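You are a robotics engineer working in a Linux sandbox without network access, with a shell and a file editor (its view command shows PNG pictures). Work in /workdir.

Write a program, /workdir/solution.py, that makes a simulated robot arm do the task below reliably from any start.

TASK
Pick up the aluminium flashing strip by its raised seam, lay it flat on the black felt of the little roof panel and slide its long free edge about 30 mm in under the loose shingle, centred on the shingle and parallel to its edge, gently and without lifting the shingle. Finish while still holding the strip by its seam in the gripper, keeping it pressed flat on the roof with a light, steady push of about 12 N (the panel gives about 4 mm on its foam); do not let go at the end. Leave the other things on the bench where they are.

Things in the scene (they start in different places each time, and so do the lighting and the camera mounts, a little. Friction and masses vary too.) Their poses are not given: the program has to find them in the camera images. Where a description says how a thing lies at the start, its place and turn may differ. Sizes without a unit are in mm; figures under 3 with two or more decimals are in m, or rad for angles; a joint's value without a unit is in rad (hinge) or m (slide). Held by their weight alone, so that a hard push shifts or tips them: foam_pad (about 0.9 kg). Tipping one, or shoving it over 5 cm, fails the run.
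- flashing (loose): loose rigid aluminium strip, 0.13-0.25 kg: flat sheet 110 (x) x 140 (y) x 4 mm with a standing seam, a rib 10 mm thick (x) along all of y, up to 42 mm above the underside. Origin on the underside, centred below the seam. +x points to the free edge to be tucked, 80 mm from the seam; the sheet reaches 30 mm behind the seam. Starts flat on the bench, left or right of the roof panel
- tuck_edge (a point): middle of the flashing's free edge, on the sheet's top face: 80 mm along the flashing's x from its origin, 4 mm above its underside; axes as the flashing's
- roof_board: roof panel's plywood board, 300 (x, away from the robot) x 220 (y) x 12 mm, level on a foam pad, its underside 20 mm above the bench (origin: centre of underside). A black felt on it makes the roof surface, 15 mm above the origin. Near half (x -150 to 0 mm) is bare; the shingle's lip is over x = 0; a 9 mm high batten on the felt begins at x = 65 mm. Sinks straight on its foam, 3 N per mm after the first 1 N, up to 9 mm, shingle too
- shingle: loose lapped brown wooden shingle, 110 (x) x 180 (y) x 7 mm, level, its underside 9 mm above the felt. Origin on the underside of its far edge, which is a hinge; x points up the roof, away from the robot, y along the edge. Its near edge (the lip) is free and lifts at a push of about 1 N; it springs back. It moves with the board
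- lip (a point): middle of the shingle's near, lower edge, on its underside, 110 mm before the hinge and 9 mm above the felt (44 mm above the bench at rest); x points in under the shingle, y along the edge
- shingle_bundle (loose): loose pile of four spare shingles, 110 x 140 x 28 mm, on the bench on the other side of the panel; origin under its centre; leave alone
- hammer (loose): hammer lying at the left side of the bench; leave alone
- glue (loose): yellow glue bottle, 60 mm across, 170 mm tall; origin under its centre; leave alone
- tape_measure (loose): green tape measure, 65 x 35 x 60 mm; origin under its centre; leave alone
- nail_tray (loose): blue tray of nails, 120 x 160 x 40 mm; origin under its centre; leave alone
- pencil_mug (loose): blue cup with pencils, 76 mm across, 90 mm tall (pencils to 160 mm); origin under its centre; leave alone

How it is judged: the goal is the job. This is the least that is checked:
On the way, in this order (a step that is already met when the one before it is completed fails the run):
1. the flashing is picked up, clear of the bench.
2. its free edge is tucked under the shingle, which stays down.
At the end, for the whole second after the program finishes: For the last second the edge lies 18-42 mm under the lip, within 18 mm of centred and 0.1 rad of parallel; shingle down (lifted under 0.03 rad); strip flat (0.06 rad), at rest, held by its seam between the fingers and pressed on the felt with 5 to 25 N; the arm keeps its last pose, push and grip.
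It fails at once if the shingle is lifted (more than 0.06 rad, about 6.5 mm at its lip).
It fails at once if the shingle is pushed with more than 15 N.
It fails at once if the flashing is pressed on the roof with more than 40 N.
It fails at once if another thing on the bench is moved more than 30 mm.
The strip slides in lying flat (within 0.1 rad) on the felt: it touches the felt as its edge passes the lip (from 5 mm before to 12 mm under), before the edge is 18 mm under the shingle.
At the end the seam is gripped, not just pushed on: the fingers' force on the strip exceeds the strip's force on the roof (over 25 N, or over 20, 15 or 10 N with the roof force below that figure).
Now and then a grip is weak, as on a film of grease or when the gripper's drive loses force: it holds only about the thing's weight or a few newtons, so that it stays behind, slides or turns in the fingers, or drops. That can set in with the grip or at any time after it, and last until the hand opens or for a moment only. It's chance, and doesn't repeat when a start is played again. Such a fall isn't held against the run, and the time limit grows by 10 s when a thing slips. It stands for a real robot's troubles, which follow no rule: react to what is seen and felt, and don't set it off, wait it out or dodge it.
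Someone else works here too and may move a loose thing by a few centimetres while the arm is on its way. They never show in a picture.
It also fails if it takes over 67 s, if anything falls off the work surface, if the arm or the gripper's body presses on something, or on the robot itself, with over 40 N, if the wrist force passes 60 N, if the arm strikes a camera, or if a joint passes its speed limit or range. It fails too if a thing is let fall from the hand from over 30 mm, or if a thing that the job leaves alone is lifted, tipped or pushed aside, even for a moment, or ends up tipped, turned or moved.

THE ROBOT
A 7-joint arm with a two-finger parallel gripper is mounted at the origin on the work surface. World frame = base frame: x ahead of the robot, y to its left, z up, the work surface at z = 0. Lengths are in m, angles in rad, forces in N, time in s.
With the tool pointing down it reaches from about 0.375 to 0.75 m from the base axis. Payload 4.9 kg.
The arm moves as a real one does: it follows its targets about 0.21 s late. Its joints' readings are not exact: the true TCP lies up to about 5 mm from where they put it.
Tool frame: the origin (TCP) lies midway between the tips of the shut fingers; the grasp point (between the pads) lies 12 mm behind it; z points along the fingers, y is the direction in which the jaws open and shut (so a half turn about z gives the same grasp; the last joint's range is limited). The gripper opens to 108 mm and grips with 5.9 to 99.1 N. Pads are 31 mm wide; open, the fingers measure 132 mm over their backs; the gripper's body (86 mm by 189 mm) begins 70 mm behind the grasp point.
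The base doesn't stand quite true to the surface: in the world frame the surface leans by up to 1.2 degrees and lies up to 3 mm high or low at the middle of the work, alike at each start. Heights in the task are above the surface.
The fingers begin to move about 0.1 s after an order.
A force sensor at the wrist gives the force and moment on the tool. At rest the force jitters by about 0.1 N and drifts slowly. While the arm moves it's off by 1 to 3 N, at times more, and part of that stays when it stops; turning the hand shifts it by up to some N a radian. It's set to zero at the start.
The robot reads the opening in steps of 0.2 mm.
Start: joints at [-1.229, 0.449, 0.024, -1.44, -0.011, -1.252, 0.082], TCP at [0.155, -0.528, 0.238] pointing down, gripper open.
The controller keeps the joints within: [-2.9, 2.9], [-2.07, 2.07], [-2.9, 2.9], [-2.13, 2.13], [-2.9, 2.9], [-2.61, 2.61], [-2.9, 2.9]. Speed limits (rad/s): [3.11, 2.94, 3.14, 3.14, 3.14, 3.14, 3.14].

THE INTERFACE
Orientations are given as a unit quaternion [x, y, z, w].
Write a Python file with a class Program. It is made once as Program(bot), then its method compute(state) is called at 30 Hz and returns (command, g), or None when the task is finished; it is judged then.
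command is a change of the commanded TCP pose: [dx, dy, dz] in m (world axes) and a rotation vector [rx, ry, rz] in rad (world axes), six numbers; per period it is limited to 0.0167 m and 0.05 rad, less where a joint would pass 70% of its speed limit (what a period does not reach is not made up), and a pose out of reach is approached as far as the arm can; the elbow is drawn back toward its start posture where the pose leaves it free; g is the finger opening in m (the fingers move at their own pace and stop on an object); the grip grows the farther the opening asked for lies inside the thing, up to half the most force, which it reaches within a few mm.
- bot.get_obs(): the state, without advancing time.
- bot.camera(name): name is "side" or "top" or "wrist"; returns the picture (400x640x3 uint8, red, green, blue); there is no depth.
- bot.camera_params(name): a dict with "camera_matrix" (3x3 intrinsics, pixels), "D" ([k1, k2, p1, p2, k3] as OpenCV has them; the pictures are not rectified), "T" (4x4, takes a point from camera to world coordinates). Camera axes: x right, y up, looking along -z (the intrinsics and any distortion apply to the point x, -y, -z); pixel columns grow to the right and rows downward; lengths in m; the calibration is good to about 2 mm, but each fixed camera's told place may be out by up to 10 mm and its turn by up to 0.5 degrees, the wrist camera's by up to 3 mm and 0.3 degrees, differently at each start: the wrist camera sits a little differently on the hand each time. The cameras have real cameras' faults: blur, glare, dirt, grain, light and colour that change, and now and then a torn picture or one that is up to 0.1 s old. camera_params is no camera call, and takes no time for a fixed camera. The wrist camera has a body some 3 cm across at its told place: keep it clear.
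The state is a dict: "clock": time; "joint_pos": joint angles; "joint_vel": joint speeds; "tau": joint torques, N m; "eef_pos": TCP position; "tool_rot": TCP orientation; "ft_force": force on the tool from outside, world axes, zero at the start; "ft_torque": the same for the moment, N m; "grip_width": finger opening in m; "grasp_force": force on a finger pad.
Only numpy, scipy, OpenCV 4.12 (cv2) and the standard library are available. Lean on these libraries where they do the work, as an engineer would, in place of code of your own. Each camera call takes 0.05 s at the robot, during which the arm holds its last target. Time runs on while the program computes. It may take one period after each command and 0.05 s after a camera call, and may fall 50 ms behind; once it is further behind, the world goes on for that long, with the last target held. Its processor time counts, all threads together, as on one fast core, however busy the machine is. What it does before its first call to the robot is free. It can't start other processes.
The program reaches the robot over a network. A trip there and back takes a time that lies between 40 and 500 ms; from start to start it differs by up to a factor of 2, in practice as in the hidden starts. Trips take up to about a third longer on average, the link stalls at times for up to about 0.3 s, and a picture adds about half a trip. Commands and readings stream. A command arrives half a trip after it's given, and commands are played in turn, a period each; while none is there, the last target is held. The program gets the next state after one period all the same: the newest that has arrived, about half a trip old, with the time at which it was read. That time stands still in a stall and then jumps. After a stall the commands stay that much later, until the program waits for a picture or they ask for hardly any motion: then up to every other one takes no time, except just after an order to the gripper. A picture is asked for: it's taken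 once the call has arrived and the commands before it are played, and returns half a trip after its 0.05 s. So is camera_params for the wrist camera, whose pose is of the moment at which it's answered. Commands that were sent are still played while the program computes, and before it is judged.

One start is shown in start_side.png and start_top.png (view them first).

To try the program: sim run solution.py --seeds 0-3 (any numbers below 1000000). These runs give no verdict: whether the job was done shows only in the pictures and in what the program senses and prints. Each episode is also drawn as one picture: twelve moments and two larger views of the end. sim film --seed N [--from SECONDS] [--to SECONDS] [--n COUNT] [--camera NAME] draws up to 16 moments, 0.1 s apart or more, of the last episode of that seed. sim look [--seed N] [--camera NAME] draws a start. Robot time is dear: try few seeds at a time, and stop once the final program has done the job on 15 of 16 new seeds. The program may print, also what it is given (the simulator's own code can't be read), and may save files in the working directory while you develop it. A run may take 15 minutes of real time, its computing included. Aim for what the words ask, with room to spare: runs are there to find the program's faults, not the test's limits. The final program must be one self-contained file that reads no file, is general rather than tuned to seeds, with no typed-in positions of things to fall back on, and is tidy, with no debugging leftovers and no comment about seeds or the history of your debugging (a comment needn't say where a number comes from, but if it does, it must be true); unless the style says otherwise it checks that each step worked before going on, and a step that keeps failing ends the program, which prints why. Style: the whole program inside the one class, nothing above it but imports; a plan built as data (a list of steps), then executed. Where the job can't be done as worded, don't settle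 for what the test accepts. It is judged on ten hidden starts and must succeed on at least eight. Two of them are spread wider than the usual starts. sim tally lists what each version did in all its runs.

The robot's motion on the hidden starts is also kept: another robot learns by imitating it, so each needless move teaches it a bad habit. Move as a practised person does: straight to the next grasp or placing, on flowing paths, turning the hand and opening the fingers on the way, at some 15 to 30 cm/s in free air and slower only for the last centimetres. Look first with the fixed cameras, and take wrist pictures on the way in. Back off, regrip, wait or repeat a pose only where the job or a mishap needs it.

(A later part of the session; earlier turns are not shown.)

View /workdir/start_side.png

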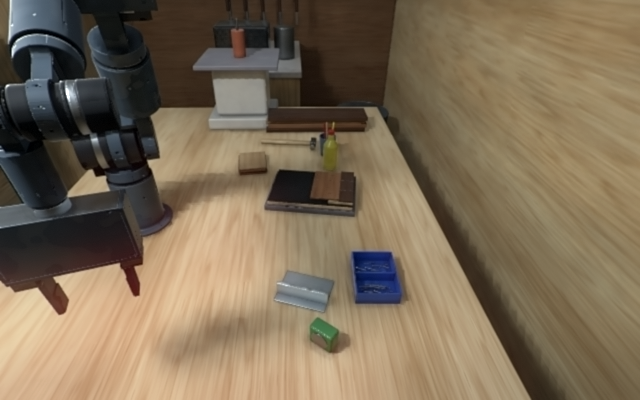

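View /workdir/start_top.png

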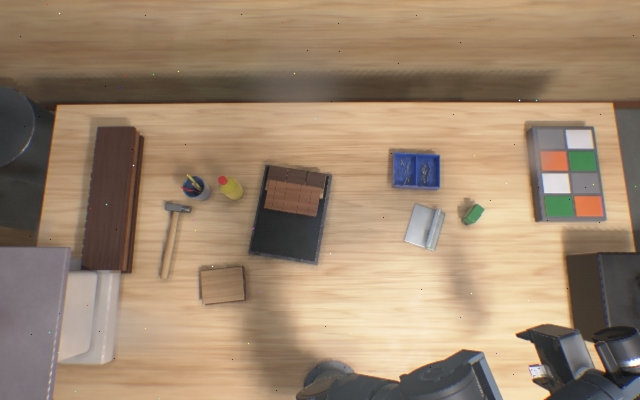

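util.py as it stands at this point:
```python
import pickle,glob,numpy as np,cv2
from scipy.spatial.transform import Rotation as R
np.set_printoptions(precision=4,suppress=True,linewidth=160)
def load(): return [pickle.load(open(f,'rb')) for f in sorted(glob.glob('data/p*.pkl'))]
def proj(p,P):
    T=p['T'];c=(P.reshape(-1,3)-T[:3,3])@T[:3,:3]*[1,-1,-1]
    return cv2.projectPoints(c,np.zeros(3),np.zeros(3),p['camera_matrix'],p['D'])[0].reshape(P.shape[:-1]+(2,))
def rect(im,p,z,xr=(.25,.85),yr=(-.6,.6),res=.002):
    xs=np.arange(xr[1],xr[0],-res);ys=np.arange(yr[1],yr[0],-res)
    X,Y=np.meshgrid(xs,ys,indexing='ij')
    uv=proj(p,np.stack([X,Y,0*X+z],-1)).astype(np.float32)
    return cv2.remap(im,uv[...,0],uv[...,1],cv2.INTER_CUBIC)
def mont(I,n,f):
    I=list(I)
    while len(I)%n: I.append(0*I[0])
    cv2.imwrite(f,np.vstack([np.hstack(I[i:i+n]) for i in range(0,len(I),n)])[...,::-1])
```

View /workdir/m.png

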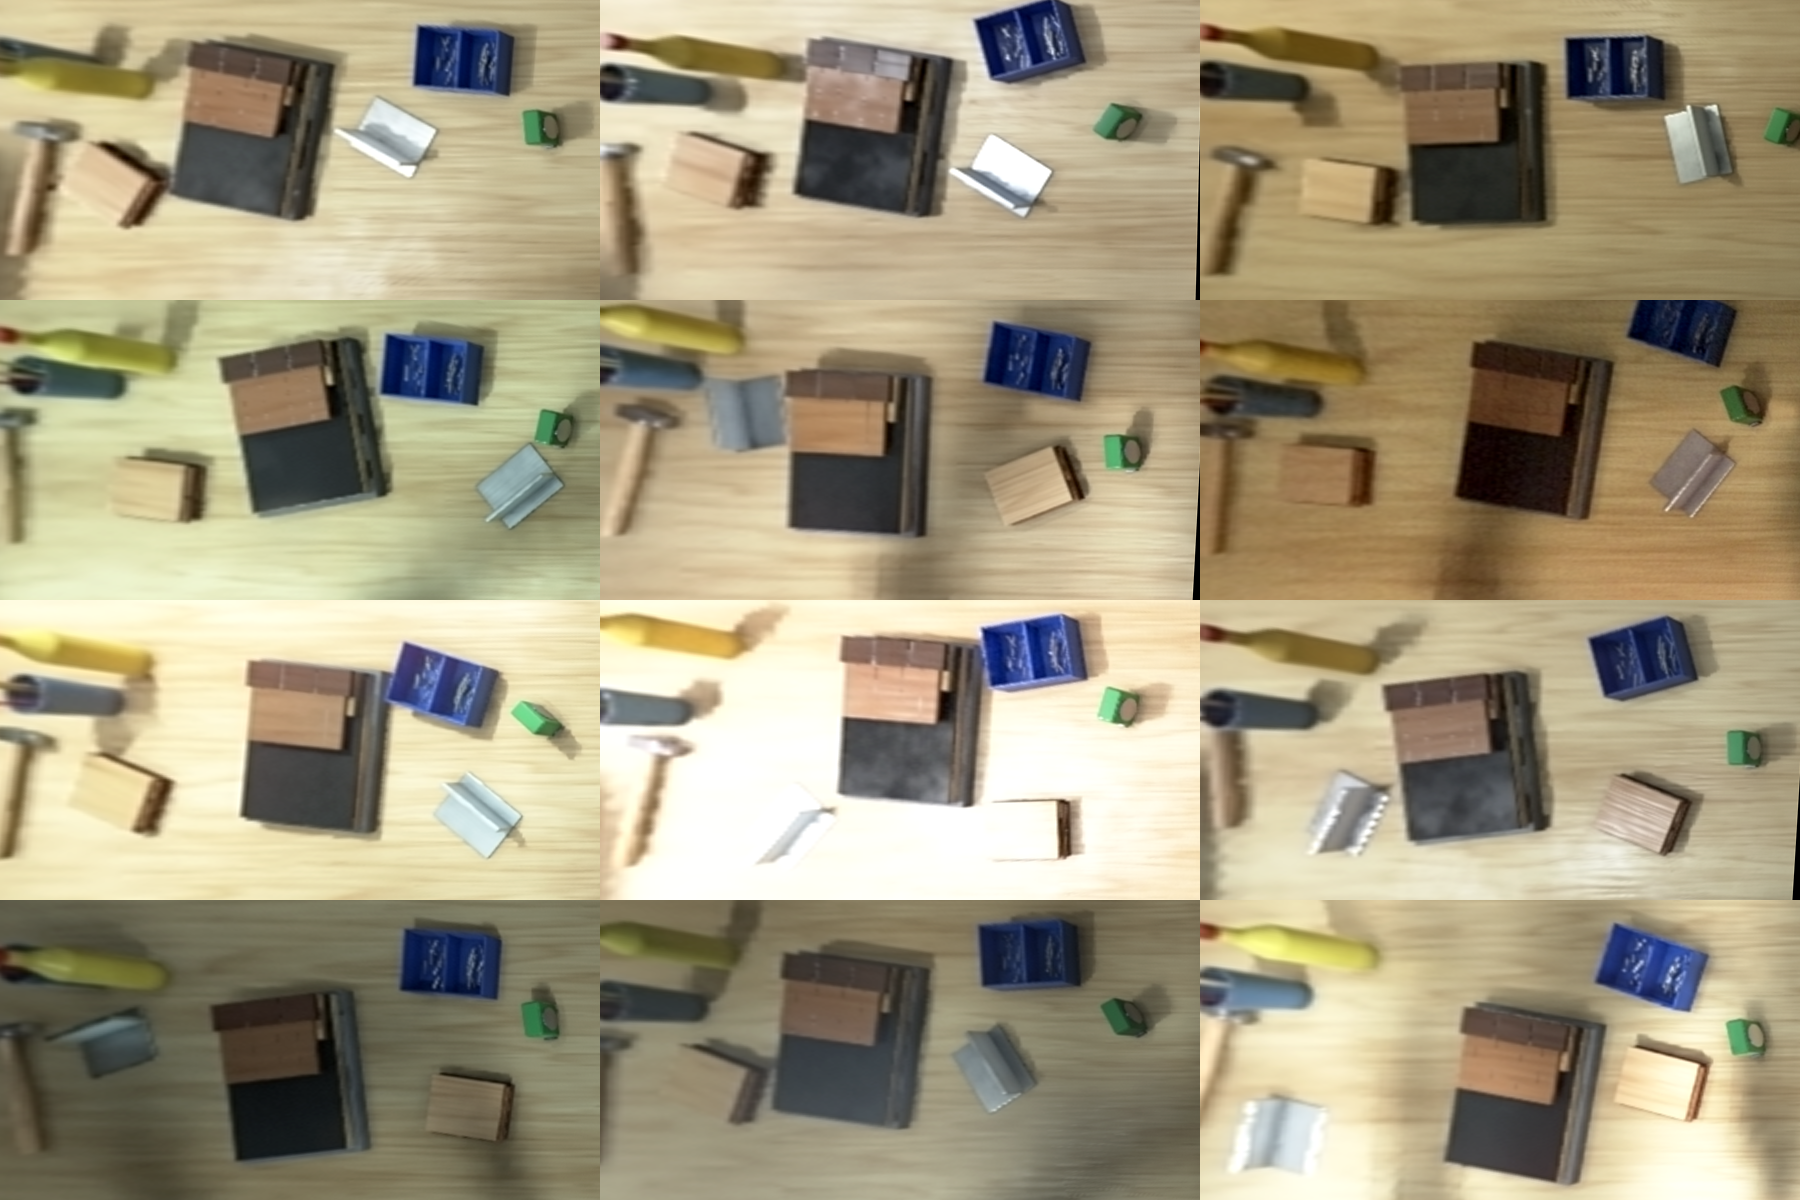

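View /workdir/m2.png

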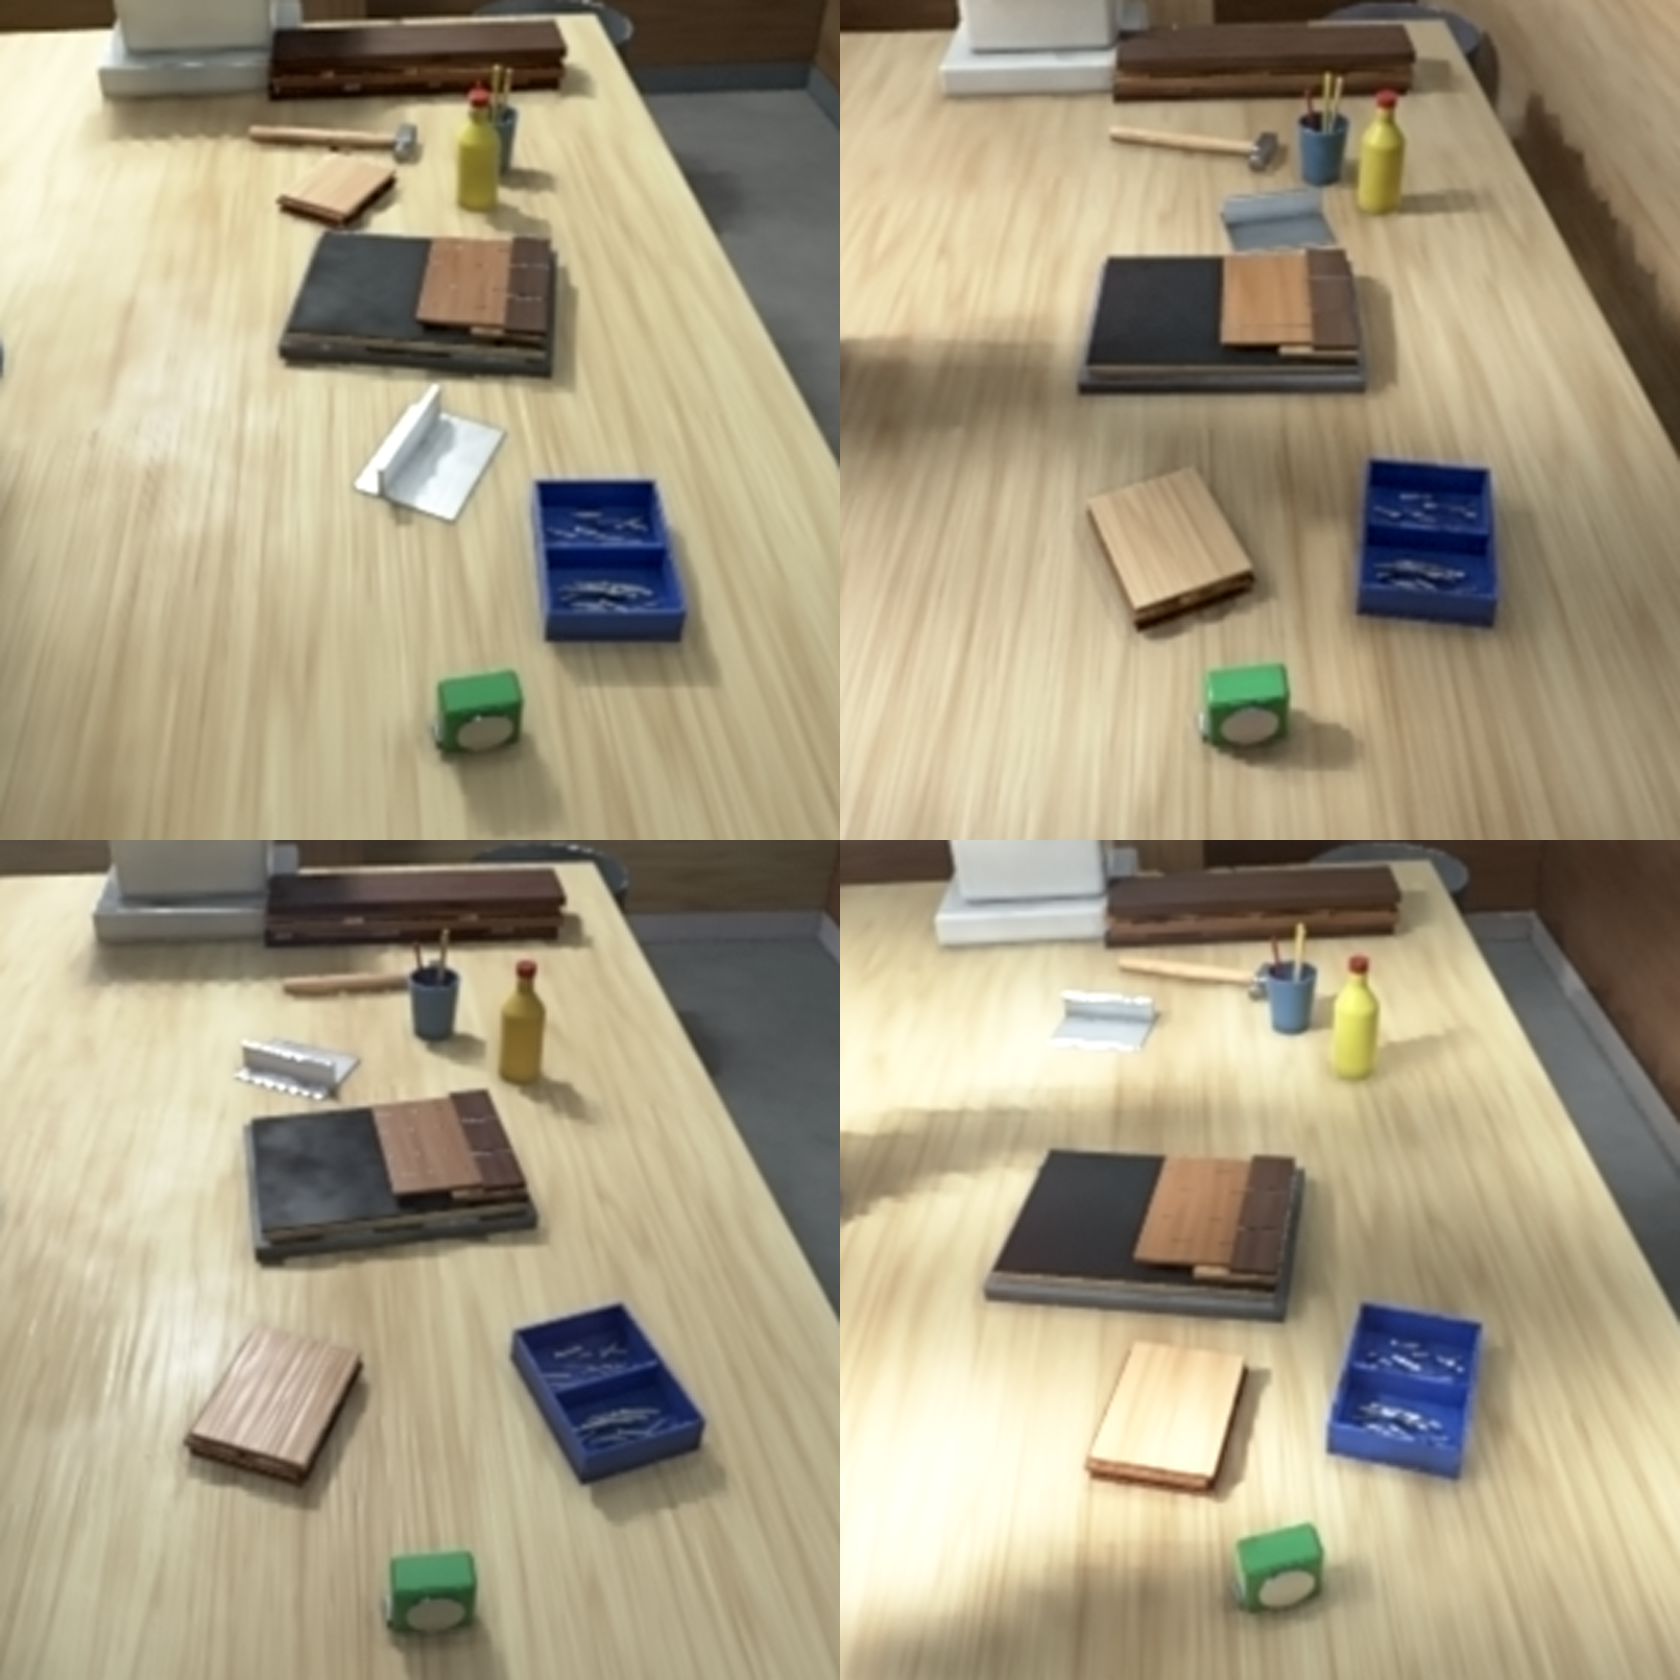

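```bash
cd /workdir; cat > vis.py <<'E'
import numpy as np, cv2
from scipy.spatial.transform import Rotation as R
class V:
    STRIP=np.array([[[80,-68,3],[80,68,3]],[[-30,-68,3],[-30,68,3]],[[10,-70,3],[78,-70,3]],[[10,70,3],[78,70,3]],
       [[-28,-70,3],[-8,-70,3]],[[-28,70,3],[-8,70,3]],[[5,-68,42],[5,68,42]],[[-5,-68,42],[-5,68,42]],[[5,-68,4],[5,68,4]],[[-5,-68,4],[-5,68,4]]])/1000.
    ROOF=np.array([[[0,-88,16],[0,88,16]],[[2,-90,16],[60,-90,16]],[[2,90,16],[60,90,16]],
       [[-155,-112,-18],[-155,112,-18]],[[-150,-115,-18],[150,-115,-18]],[[-150,115,-18],[150,115,-18]]])/1000.
    def view(s,img,p):
        K=p['camera_matrix']
        if np.any(p['D']): img=cv2.undistort(img,K,p['D'])
        img=cv2.medianBlur(img,3)
        f=np.log(cv2.GaussianBlur(img.astype(np.float32),(0,0),.7)+25)
        ch=cv2.transform(f,np.array([[1/3,1/3,1/3],[-1.5,0,1.5]],np.float32))
        gx=cv2.Sobel(ch,-1,1,0,scale=1/8);gy=cv2.Sobel(ch,-1,0,1,scale=1/8)
        one=np.ones((1,2),np.float32)
        xx,yy,xy=[cv2.transform(a,one) for a in (gx*gx,gy*gy,gx*gy)]
        m=np.sqrt(xx+yy)+1e-6
        field=cv2.merge([xx-yy,2*xy])/(m*(m+.04))[...,None]
        return dict(img=img,K=K,T=p['T'],field=field)
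    def project(s,v,P):
        c=(P-v['T'][:3,3])@v['T'][:3,:3]
        K=v['K'];z=np.maximum(-c[...,2],.01)
        return np.stack([K[0,2]+K[0,0]*c[...,0]/z,K[1,2]-K[1,1]*c[...,1]/z],-1).astype(np.float32)
    def plan(s,v,X,Y,z):
        return cv2.remap(v['img'],s.project(v,np.dstack([X,Y,0*X+z])),None,cv2.INTER_LINEAR,borderMode=cv2.BORDER_REPLICATE).astype(np.float32)
E
cat > t1.py <<'E'
from util import *; from vis import V
v=V();D=load()
X,Y=np.meshgrid(np.arange(.9,.2,-.004),np.arange(.7,-.7,-.004),indexing='ij')
out=[]
for d in D[:12]:
    row=[]
    for n in ('top','side'):
        w=v.view(d[n],d[n+'_p']);im=v.plan(w,X,Y,.004)
        r,g,b=np.moveaxis(np.log(im+10),2,0)
        c=b-(r+g)/2; wood=np.median(c)
        rel=1-c/wood
        lum=(r+g+b)/3; 
        metal=np.clip(rel*1.6,0,1)*np.clip((2.6-rel),0,1)*np.clip((lum-np.median(lum)+.9)/.3,0,1)*np.clip((.3-(g-r))/.1,0,1)
        row+=[im.astype(np.uint8),np.dstack([metal*255]*3).astype(np.uint8)]
        print(round(wood,2),end=' ')
    out.append(np.hstack(row))
mont(out,1,'m.png')
E
python3 t1.py
```

View /workdir/m.png

```text
-0.3 -0.25 -0.35 -0.21 -0.32 -0.37 -0.25 -0.23 -0.31 -0.25 -0.37 -0.49 -0.34 -0.21 -0.17 -0.1 -0.18 -0.21 -0.33 -0.23 -0.26 -0.2 -0.12 -0.24
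```

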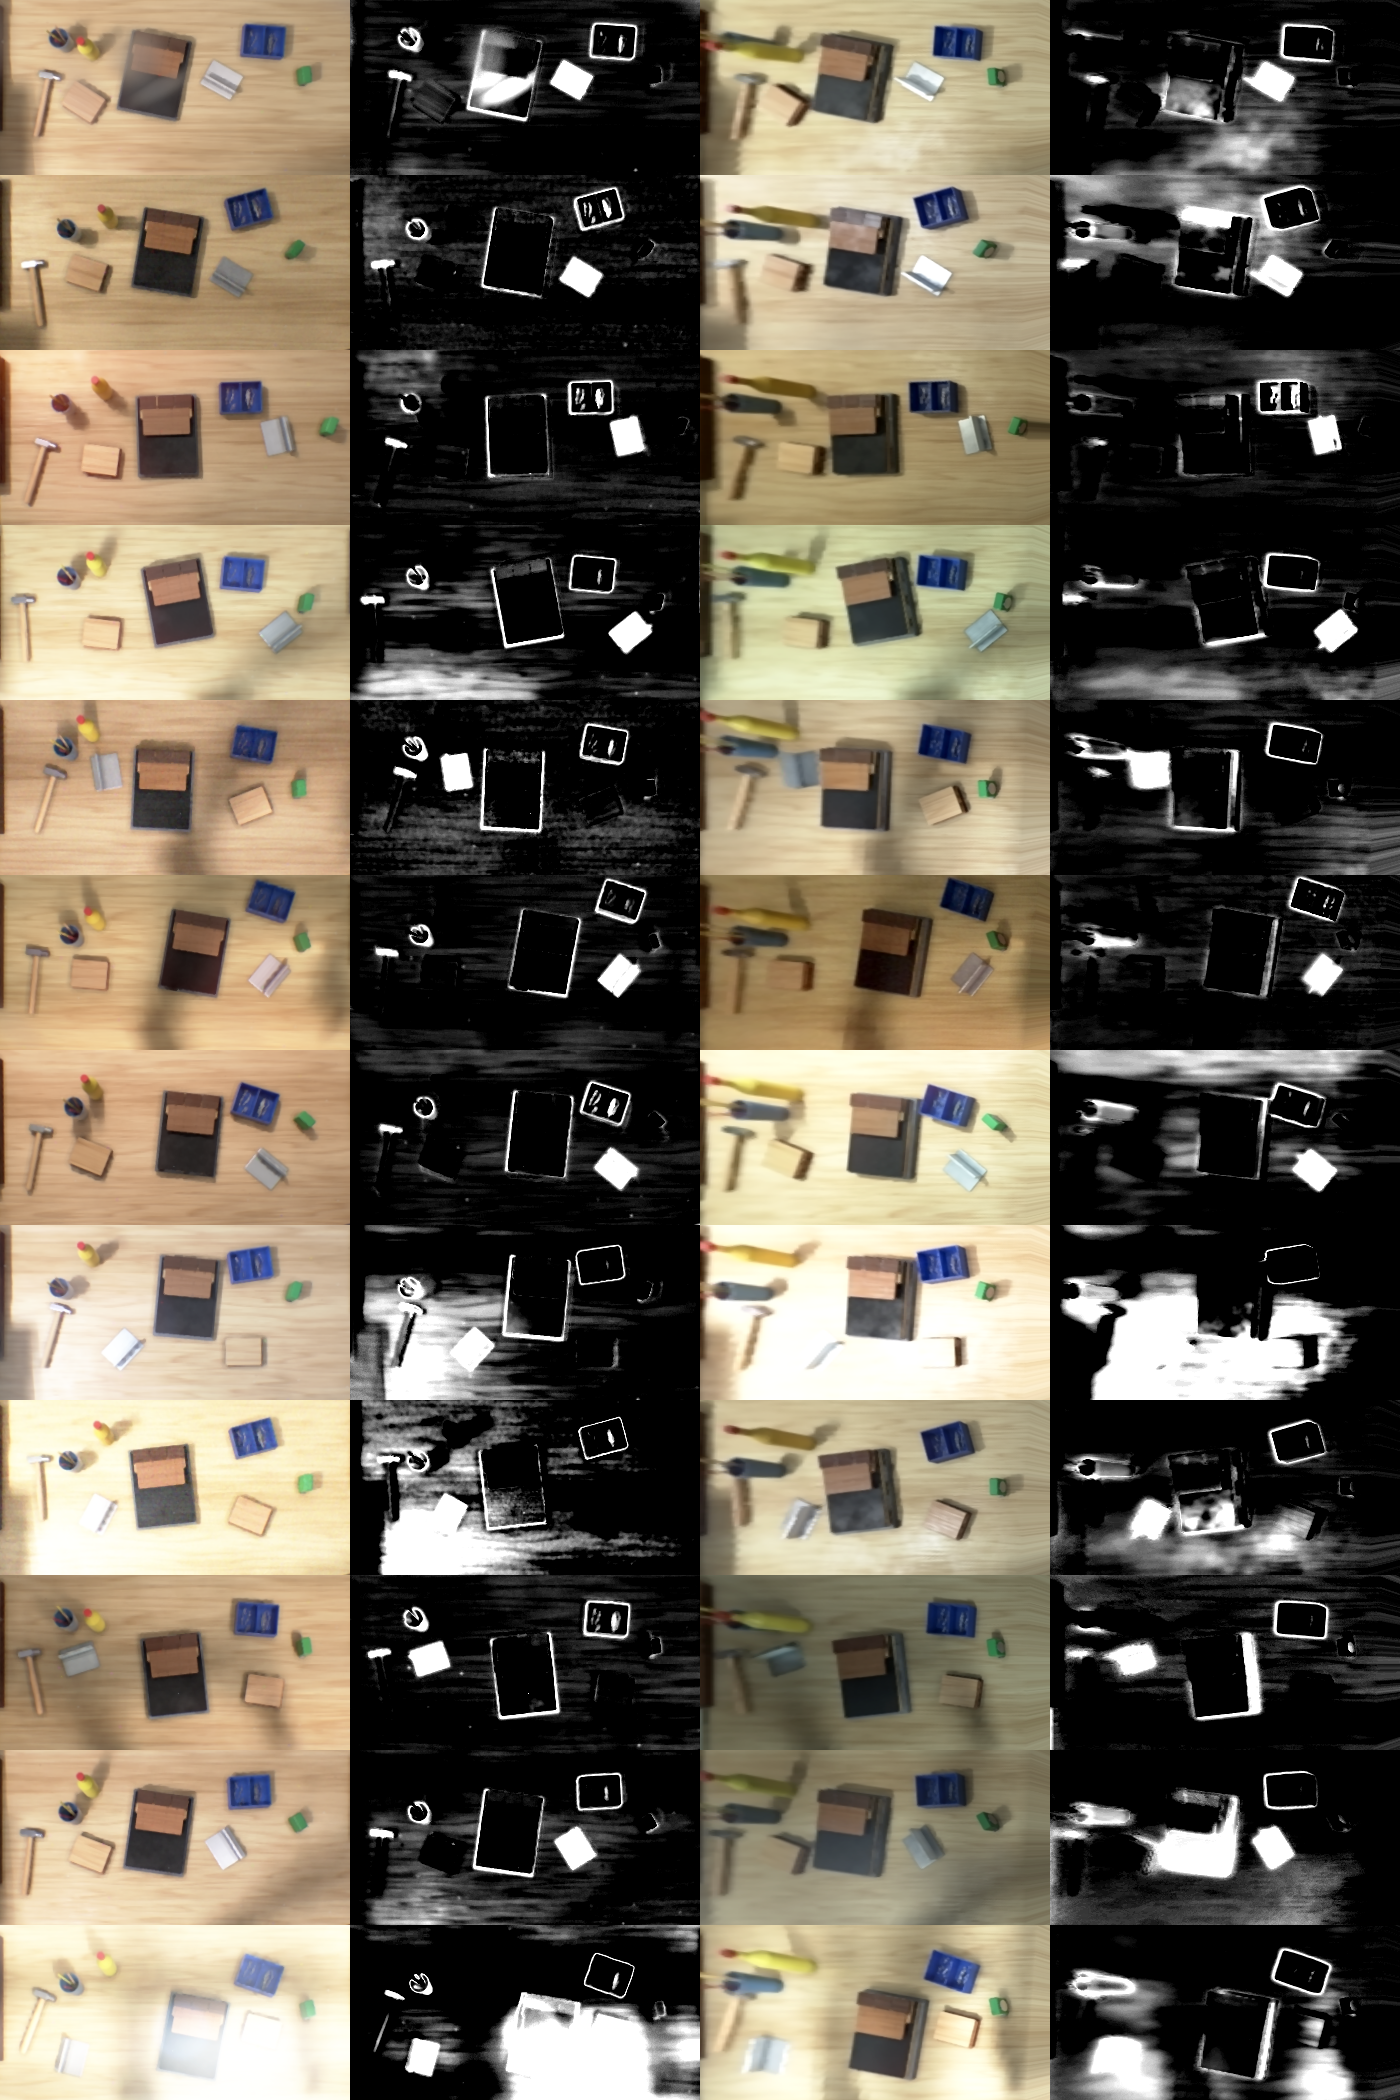

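```bash
cd /workdir; cat > vis.py <<'E'
import numpy as np, cv2
from scipy.spatial.transform import Rotation as R
class V:
    STRIP=np.array([[[55,-66,3],[55,66,3]],[[-55,-66,3],[-55,66,3]],[[-14,-70,3],[52,-70,3]],[[-14,70,3],[52,70,3]],
       [[-53,-70,3],[-33,-70,3]],[[-53,70,3],[-33,70,3]],[[-20,-66,42],[-20,66,42]],[[-30,-66,42],[-30,66,42]],[[-20,-66,4],[-20,66,4]],[[-30,-66,4],[-30,66,4]]])/1000.
    STRIP_W=np.array([1,1,.9,.9,.3,.3,.5,.5,.3,.3])
    ROOF=np.array([[[0,-86,51],[0,86,51]],[[3,-90,51],[60,-90,51]],[[3,90,51],[60,90,51]],
       [[-155,-110,18],[-155,110,18]],[[-145,-115,18],[145,-115,18]],[[-145,115,18],[145,115,18]]])/1000.
    ROOF_W=np.array([2,1,1,1,1,1.])
    def __init__(s): s.rng=np.random.default_rng(0)
    def view(s,img,p):
        K=p['camera_matrix']
        if np.any(p['D']): img=cv2.undistort(img,K,p['D'])
        f=np.log(cv2.GaussianBlur(cv2.medianBlur(img,3).astype(np.float32),(0,0),.7)+25)
        ch=cv2.transform(f,np.array([[1/3,1/3,1/3],[-1.5,0,1.5]],np.float32))
        gx=cv2.Sobel(ch,-1,1,0,scale=1/8);gy=cv2.Sobel(ch,-1,0,1,scale=1/8)
        one=np.ones((1,2),np.float32)
        xx,yy,xy=[cv2.transform(a,one) for a in (gx*gx,gy*gy,gx*gy)]
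        m=np.sqrt(xx+yy)+1e-6
        field=cv2.merge([xx-yy,2*xy])/(m*(m+.04))[...,None]
        return dict(img=img,K=K,T=p['T'],field=field)
    def project(s,v,P):
        c=(P-v['T'][:3,3])@v['T'][:3,:3]
        K=v['K'];z=np.maximum(-c[...,2],.01)
        return np.stack([K[0,2]+K[0,0]*c[...,0]/z,K[1,2]-K[1,1]*c[...,1]/z],-1).astype(np.float32)
    def plan(s,v,X,Y,z):
        return cv2.remap(v['img'],s.project(v,np.dstack([X,Y,0*X+z])),None,cv2.INTER_LINEAR,borderMode=cv2.BORDER_REPLICATE).astype(np.float32)
    def place(s,edges,poses):
        M=R.from_euler('xyz',poses[:,3:]).as_matrix()
        return (edges.reshape(-1,3)@M.transpose(0,2,1)+poses[:,None,:3]).reshape(len(poses),-1,2,3)
    def support(s,v,field,edges,poses,n=10):
        e=s.project(v,s.place(edges,poses))
        d=e[:,:,1]-e[:,:,0]
        t=np.linspace(0,1,n,dtype=np.float32)[:,None]
        pts=e[:,:,:1]+t*d[:,:,None]
        f=cv2.remap(field,pts.reshape(len(poses),-1,2),None,cv2.INTER_LINEAR).reshape(pts.shape).mean(2)
        dx,dy=d[...,0],d[...,1]
        return (f[...,0]*(dy*dy-dx*dx)-2*f[...,1]*dx*dy)/(dx*dx+dy*dy+1e-6)
    def refine(s,v,edges,w,pose,spread,rounds=5):
        w=w/w.sum();spread=np.array(spread,float)
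        for _ in range(rounds):
            P=pose+spread*s.rng.standard_normal((150,6));P[0]=pose
            sc=s.support(v,v['field'],edges,P,14)@w
            b=np.argsort(-sc)[:12]
            pose=P[b[:4]].mean(0);spread=.5*P[b].std(0)+.4*spread
        return pose,sc.max()
    def grid(s,pose,dx,dy,dyaw):
        g=np.stack(np.meshgrid(dyaw,dx,dy,indexing='ij'),-1).reshape(-1,3)
        P=np.tile(pose,(len(g),1)).astype(float);P[:,[5,0,1]]+=g
        return P
    def survey(s,top,side):
        X,Y=np.meshgrid(np.arange(.2,.9,.005),np.arange(-.7,.7,.005),indexing='ij')
        reach=(np.hypot(X,Y)>.33)&(np.hypot(X,Y)<.8)
        box=lambda a,n:cv2.blur(a,(n,n))
        dark=0
        for v in (top,side):
            l=np.log(s.plan(v,X,Y,.035).max(2)+20); dark=dark+box(l,81)-box(l,27)
        i=np.argmax(dark*reach*(X>.3))
        seed=np.array([X.flat[i]+.07,Y.flat[i],0,0,0,0])
        off=np.arange(-.06,.061,.005)
        roofs=[]
        for v in (top,side):
            v['soft']=cv2.GaussianBlur(v['field'],(0,0),1.)
        P=s.grid(seed,off,off,np.arange(-.6,.61,.04))
        roof,rs=s.refine(top,s.ROOF,s.ROOF_W,P[np.argmax(s.support(top,top['soft'],s.ROOF,P,8)@s.ROOF_W)],[.003,.003,0,0,0,.02])
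        c,sn=np.cos(roof[5]),np.sin(roof[5]);dx,dy=X-roof[0],Y-roof[1]
        free=(abs(c*dx+sn*dy)>.19)|(abs(c*dy-sn*dx)>.15)
        ins=[];con=0
        for v in (top,side):
            im=s.plan(v,X,Y,.004)
            r,g,b=np.moveaxis(np.log(im+10),2,0)
            c=b-(r+g)/2; rel=1-c/min(np.median(c),-.1); lum=(r+g+b)/3
            metal=np.clip(rel*1.6,0,1)*np.clip(2.8-rel,0,1)*np.clip((lum-np.median(lum)+1.1)/.3,0,1)*np.clip((.3-(g-r))/.1,0,1)
            ins.append(box(metal,17));con=con+ins[-1]-box(metal,45)
        like=(np.minimum(*ins)+con)*reach*free
        cands=[]
        for _ in range(3):
            i=np.argmax(like);lk=like.flat[i];like[np.hypot(X-X.flat[i],Y-Y.flat[i])<.08]=0
            yaws=np.arange(0,2*np.pi,np.pi/36);off=np.arange(-.028,.029,.004)
            P=s.grid([X.flat[i],Y.flat[i],0,0,0,0],off,off,yaws)
            sc=[(s.support(v,v['soft'],s.STRIP,P,6)@s.STRIP_W/s.STRIP_W.sum()).reshape(len(yaws),-1) for v in (top,side)]
            tot=sc[0].max(1)+sc[1].max(1);k=tot.argmax()
            pose=P.reshape(len(yaws),-1,6)[k,sc[0][k].argmax()];ps=P.reshape(len(yaws),-1,6)[k,sc[1][k].argmax()]
            cands.append((tot[k]+.3*lk,pose,tot[k],lk,tot[k]-tot[(k+36)%72],ps-pose))
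        cands.sort(key=lambda c:-c[0])
        return roof,rs,cands
E
cat >> util.py <<'E'
def draw(V,v,edges,pose,im,k=1,col=(255,0,0)):
    for a,b in V.project(v,V.place(edges,pose[None]))[0]:
        cv2.line(im,tuple(int(x) for x in ((a+.5)*k-.5)*16),tuple(int(x) for x in ((b+.5)*k-.5)*16),col,1,cv2.LINE_AA,4)
E
cat > t1.py <<'E'
from util import *; from vis import V
import time
cv2.setNumThreads(1)
v=V();D=load();out=[]
for d in D:
    t=time.process_time()
    top,side=[v.view(d[n],d[n+'_p']) for n in ('top','side')]
    roof,rs,c=v.survey(top,side)
    print('%.2f'%(time.process_time()-t),roof[[0,1,5]],'%.2f'%rs,c[0][1][[0,1,5]],np.array(c[0][2:5]),c[0][5][:2],'| next',np.array(c[1][2:4]))
    im=cv2.resize(top['img'],None,fx=2,fy=2,interpolation=cv2.INTER_CUBIC)
    draw(v,top,v.ROOF,roof,im,2);draw(v,top,v.STRIP[:8],c[0][1],im,2)
    out.append(im[260:620,340:1000])
mont(out[:12],3,'m.png');mont(out[12:],3,'m2.png')
E
OMP_NUM_THREADS=1 python3 t1.py
```

View /workdir/m.png

View /workdir/m2.png

```text
0.49 [ 0.5941  0.0848 -0.1881] 0.63 [ 0.58   -0.186   5.7596] [0.9047 2.1221 0.24  ] [-0.004  0.   ] | next [0.4466 0.8906]
0.45 [ 0.5881  0.0323 -0.1552] 0.79 [ 0.493  -0.223   5.7596] [0.8989 2.1965 0.2817] [0.004 0.004] | next [0.4573 1.2652]
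0.44 [0.5547 0.0345 0.0418] 0.77 [ 0.557  -0.409   1.8326] [0.9208 2.29   0.1867] [0.008 0.012] | next [0.8149 0.8642]
0.45 [ 0.583  -0.0074  0.1792] 0.78 [ 0.471  -0.421   0.6981] [0.9128 2.2916 0.1949] [ 0.008 -0.02 ] | next [0.4227 0.9979]
0.45 [ 0.5344  0.0526 -0.0402] 0.80 [0.616  0.277  4.8869] [0.8718 2.173  0.1352] [0.004 0.016] | next [0.3769 1.2072]
0.44 [ 0.5824 -0.0732 -0.1689] 0.79 [ 0.5    -0.372   0.8727] [0.8598 2.2385 0.1591] [ 0.004 -0.016] | next [0.4297 1.2976]
0.44 [ 0.5603 -0.0525 -0.1056] 0.79 [ 0.428  -0.361   2.4435] [0.835  2.1595 0.1533] [-0.008  0.004] | next [0.4027 1.3717]
0.45 [ 0.6039 -0.0423 -0.0859] 0.77 [0.557  0.593  4.4506] [0.4009 1.7058 0.1274] [ 0.036 -0.004] | next [0.4401 1.3495]
0.44 [0.5488 0.0521 0.1153] 0.75 [0.443  0.308  1.0472] [0.5863 1.729  0.1434] [-0.008  0.004] | next [0.3734 1.5362]
0.44 [0.4942 0.0033 0.113 ] 0.80 [0.569  0.386  3.4907] [0.8919 2.2205 0.3243] [-0.004 -0.02 ] | next [0.3302 1.2531]
0.46 [ 0.564   0.0679 -0.1432] 0.81 [ 0.508  -0.198   2.0944] [0.8145 2.1158 0.1428] [0.004 0.008] | next [0.3741 1.234 ]
0.44 [ 0.4523 -0.0695 -0.1923] 0.46 [0.371  0.414  4.4506] [0.6204 1.8518 0.1336] [0.008 0.004] | next [0.3834 1.2814]
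0.45 [ 0.6175  0.0931 -0.0894] 0.75 [ 0.422  -0.182   0.7854] [0.9368 2.0115 0.247 ] [-0.012 -0.004] | next [0.4292 1.5119]
0.44 [ 0.5376 -0.0343 -0.1267] 0.79 [ 0.426  -0.266   5.4978] [0.9455 2.1532 0.2112] [-0.004 -0.008] | next [0.4702 0.7521]
0.44 [ 0.5418 -0.0819  0.1523] 0.73 [0.574  0.379  4.5379] [0.8979 1.9935 0.2326] [-0.004 -0.012] | next [0.7088 1.3541]
0.43 [ 0.5732 -0.0863 -0.1708] 0.75 [0.453  0.287  5.6723] [0.8731 2.2684 0.2016] [-0.004 -0.012] | next [0.4102 1.2371]
0.45 [ 0.4903 -0.0648 -0.0443] 0.79 [0.482  0.306  0.9599] [0.8076 2.123  0.1629] [ 0.008 -0.02 ] | next [0.3995 1.5631]
0.45 [ 0.5115  0.0496 -0.0696] 0.79 [ 0.537  -0.187   1.2217] [0.8981 2.2604 0.1232] [0.008 0.   ] | next [0.3305 1.2122]
0.45 [ 0.6006 -0.0648 -0.1804] 0.78 [0.561  0.312  3.8397] [0.8684 2.1888 0.2178] [ 0.    -0.016] | next [0.7836 1.1298]
0.48 [ 0.4772 -0.0513 -0.1682] 0.80 [0.445  0.372  4.1015] [0.6755 1.6538 0.1405] [0.004 0.012] | next [0.3371 1.7095]
0.46 [ 0.5706 -0.0569  0.0085] 0.80 [0.534  0.233  0.4363] [0.8293 2.2498 0.1316] [ 0.    -0.016] | next [0.3091 0.8308]
0.45 [ 0.5228  0.0398 -0.1568] 0.78 [0.542  0.28   2.8798] [0.8435 2.0998 0.1277] [-0.02  -0.036] | next [0.7372 1.1726]
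0.46 [ 0.5166 -0.1016  0.0497] 0.74 [0.517  0.22   2.7925] [0.837  2.1331 0.1222] [-0.004  0.008] | next [0.4741 1.0286]
0.44 [ 0.5213  0.1195 -0.1552] 0.77 [ 0.559  -0.33    0.9599] [0.8657 2.0948 0.0999] [-0.004 -0.004] | next [0.2606 0.7323]
```

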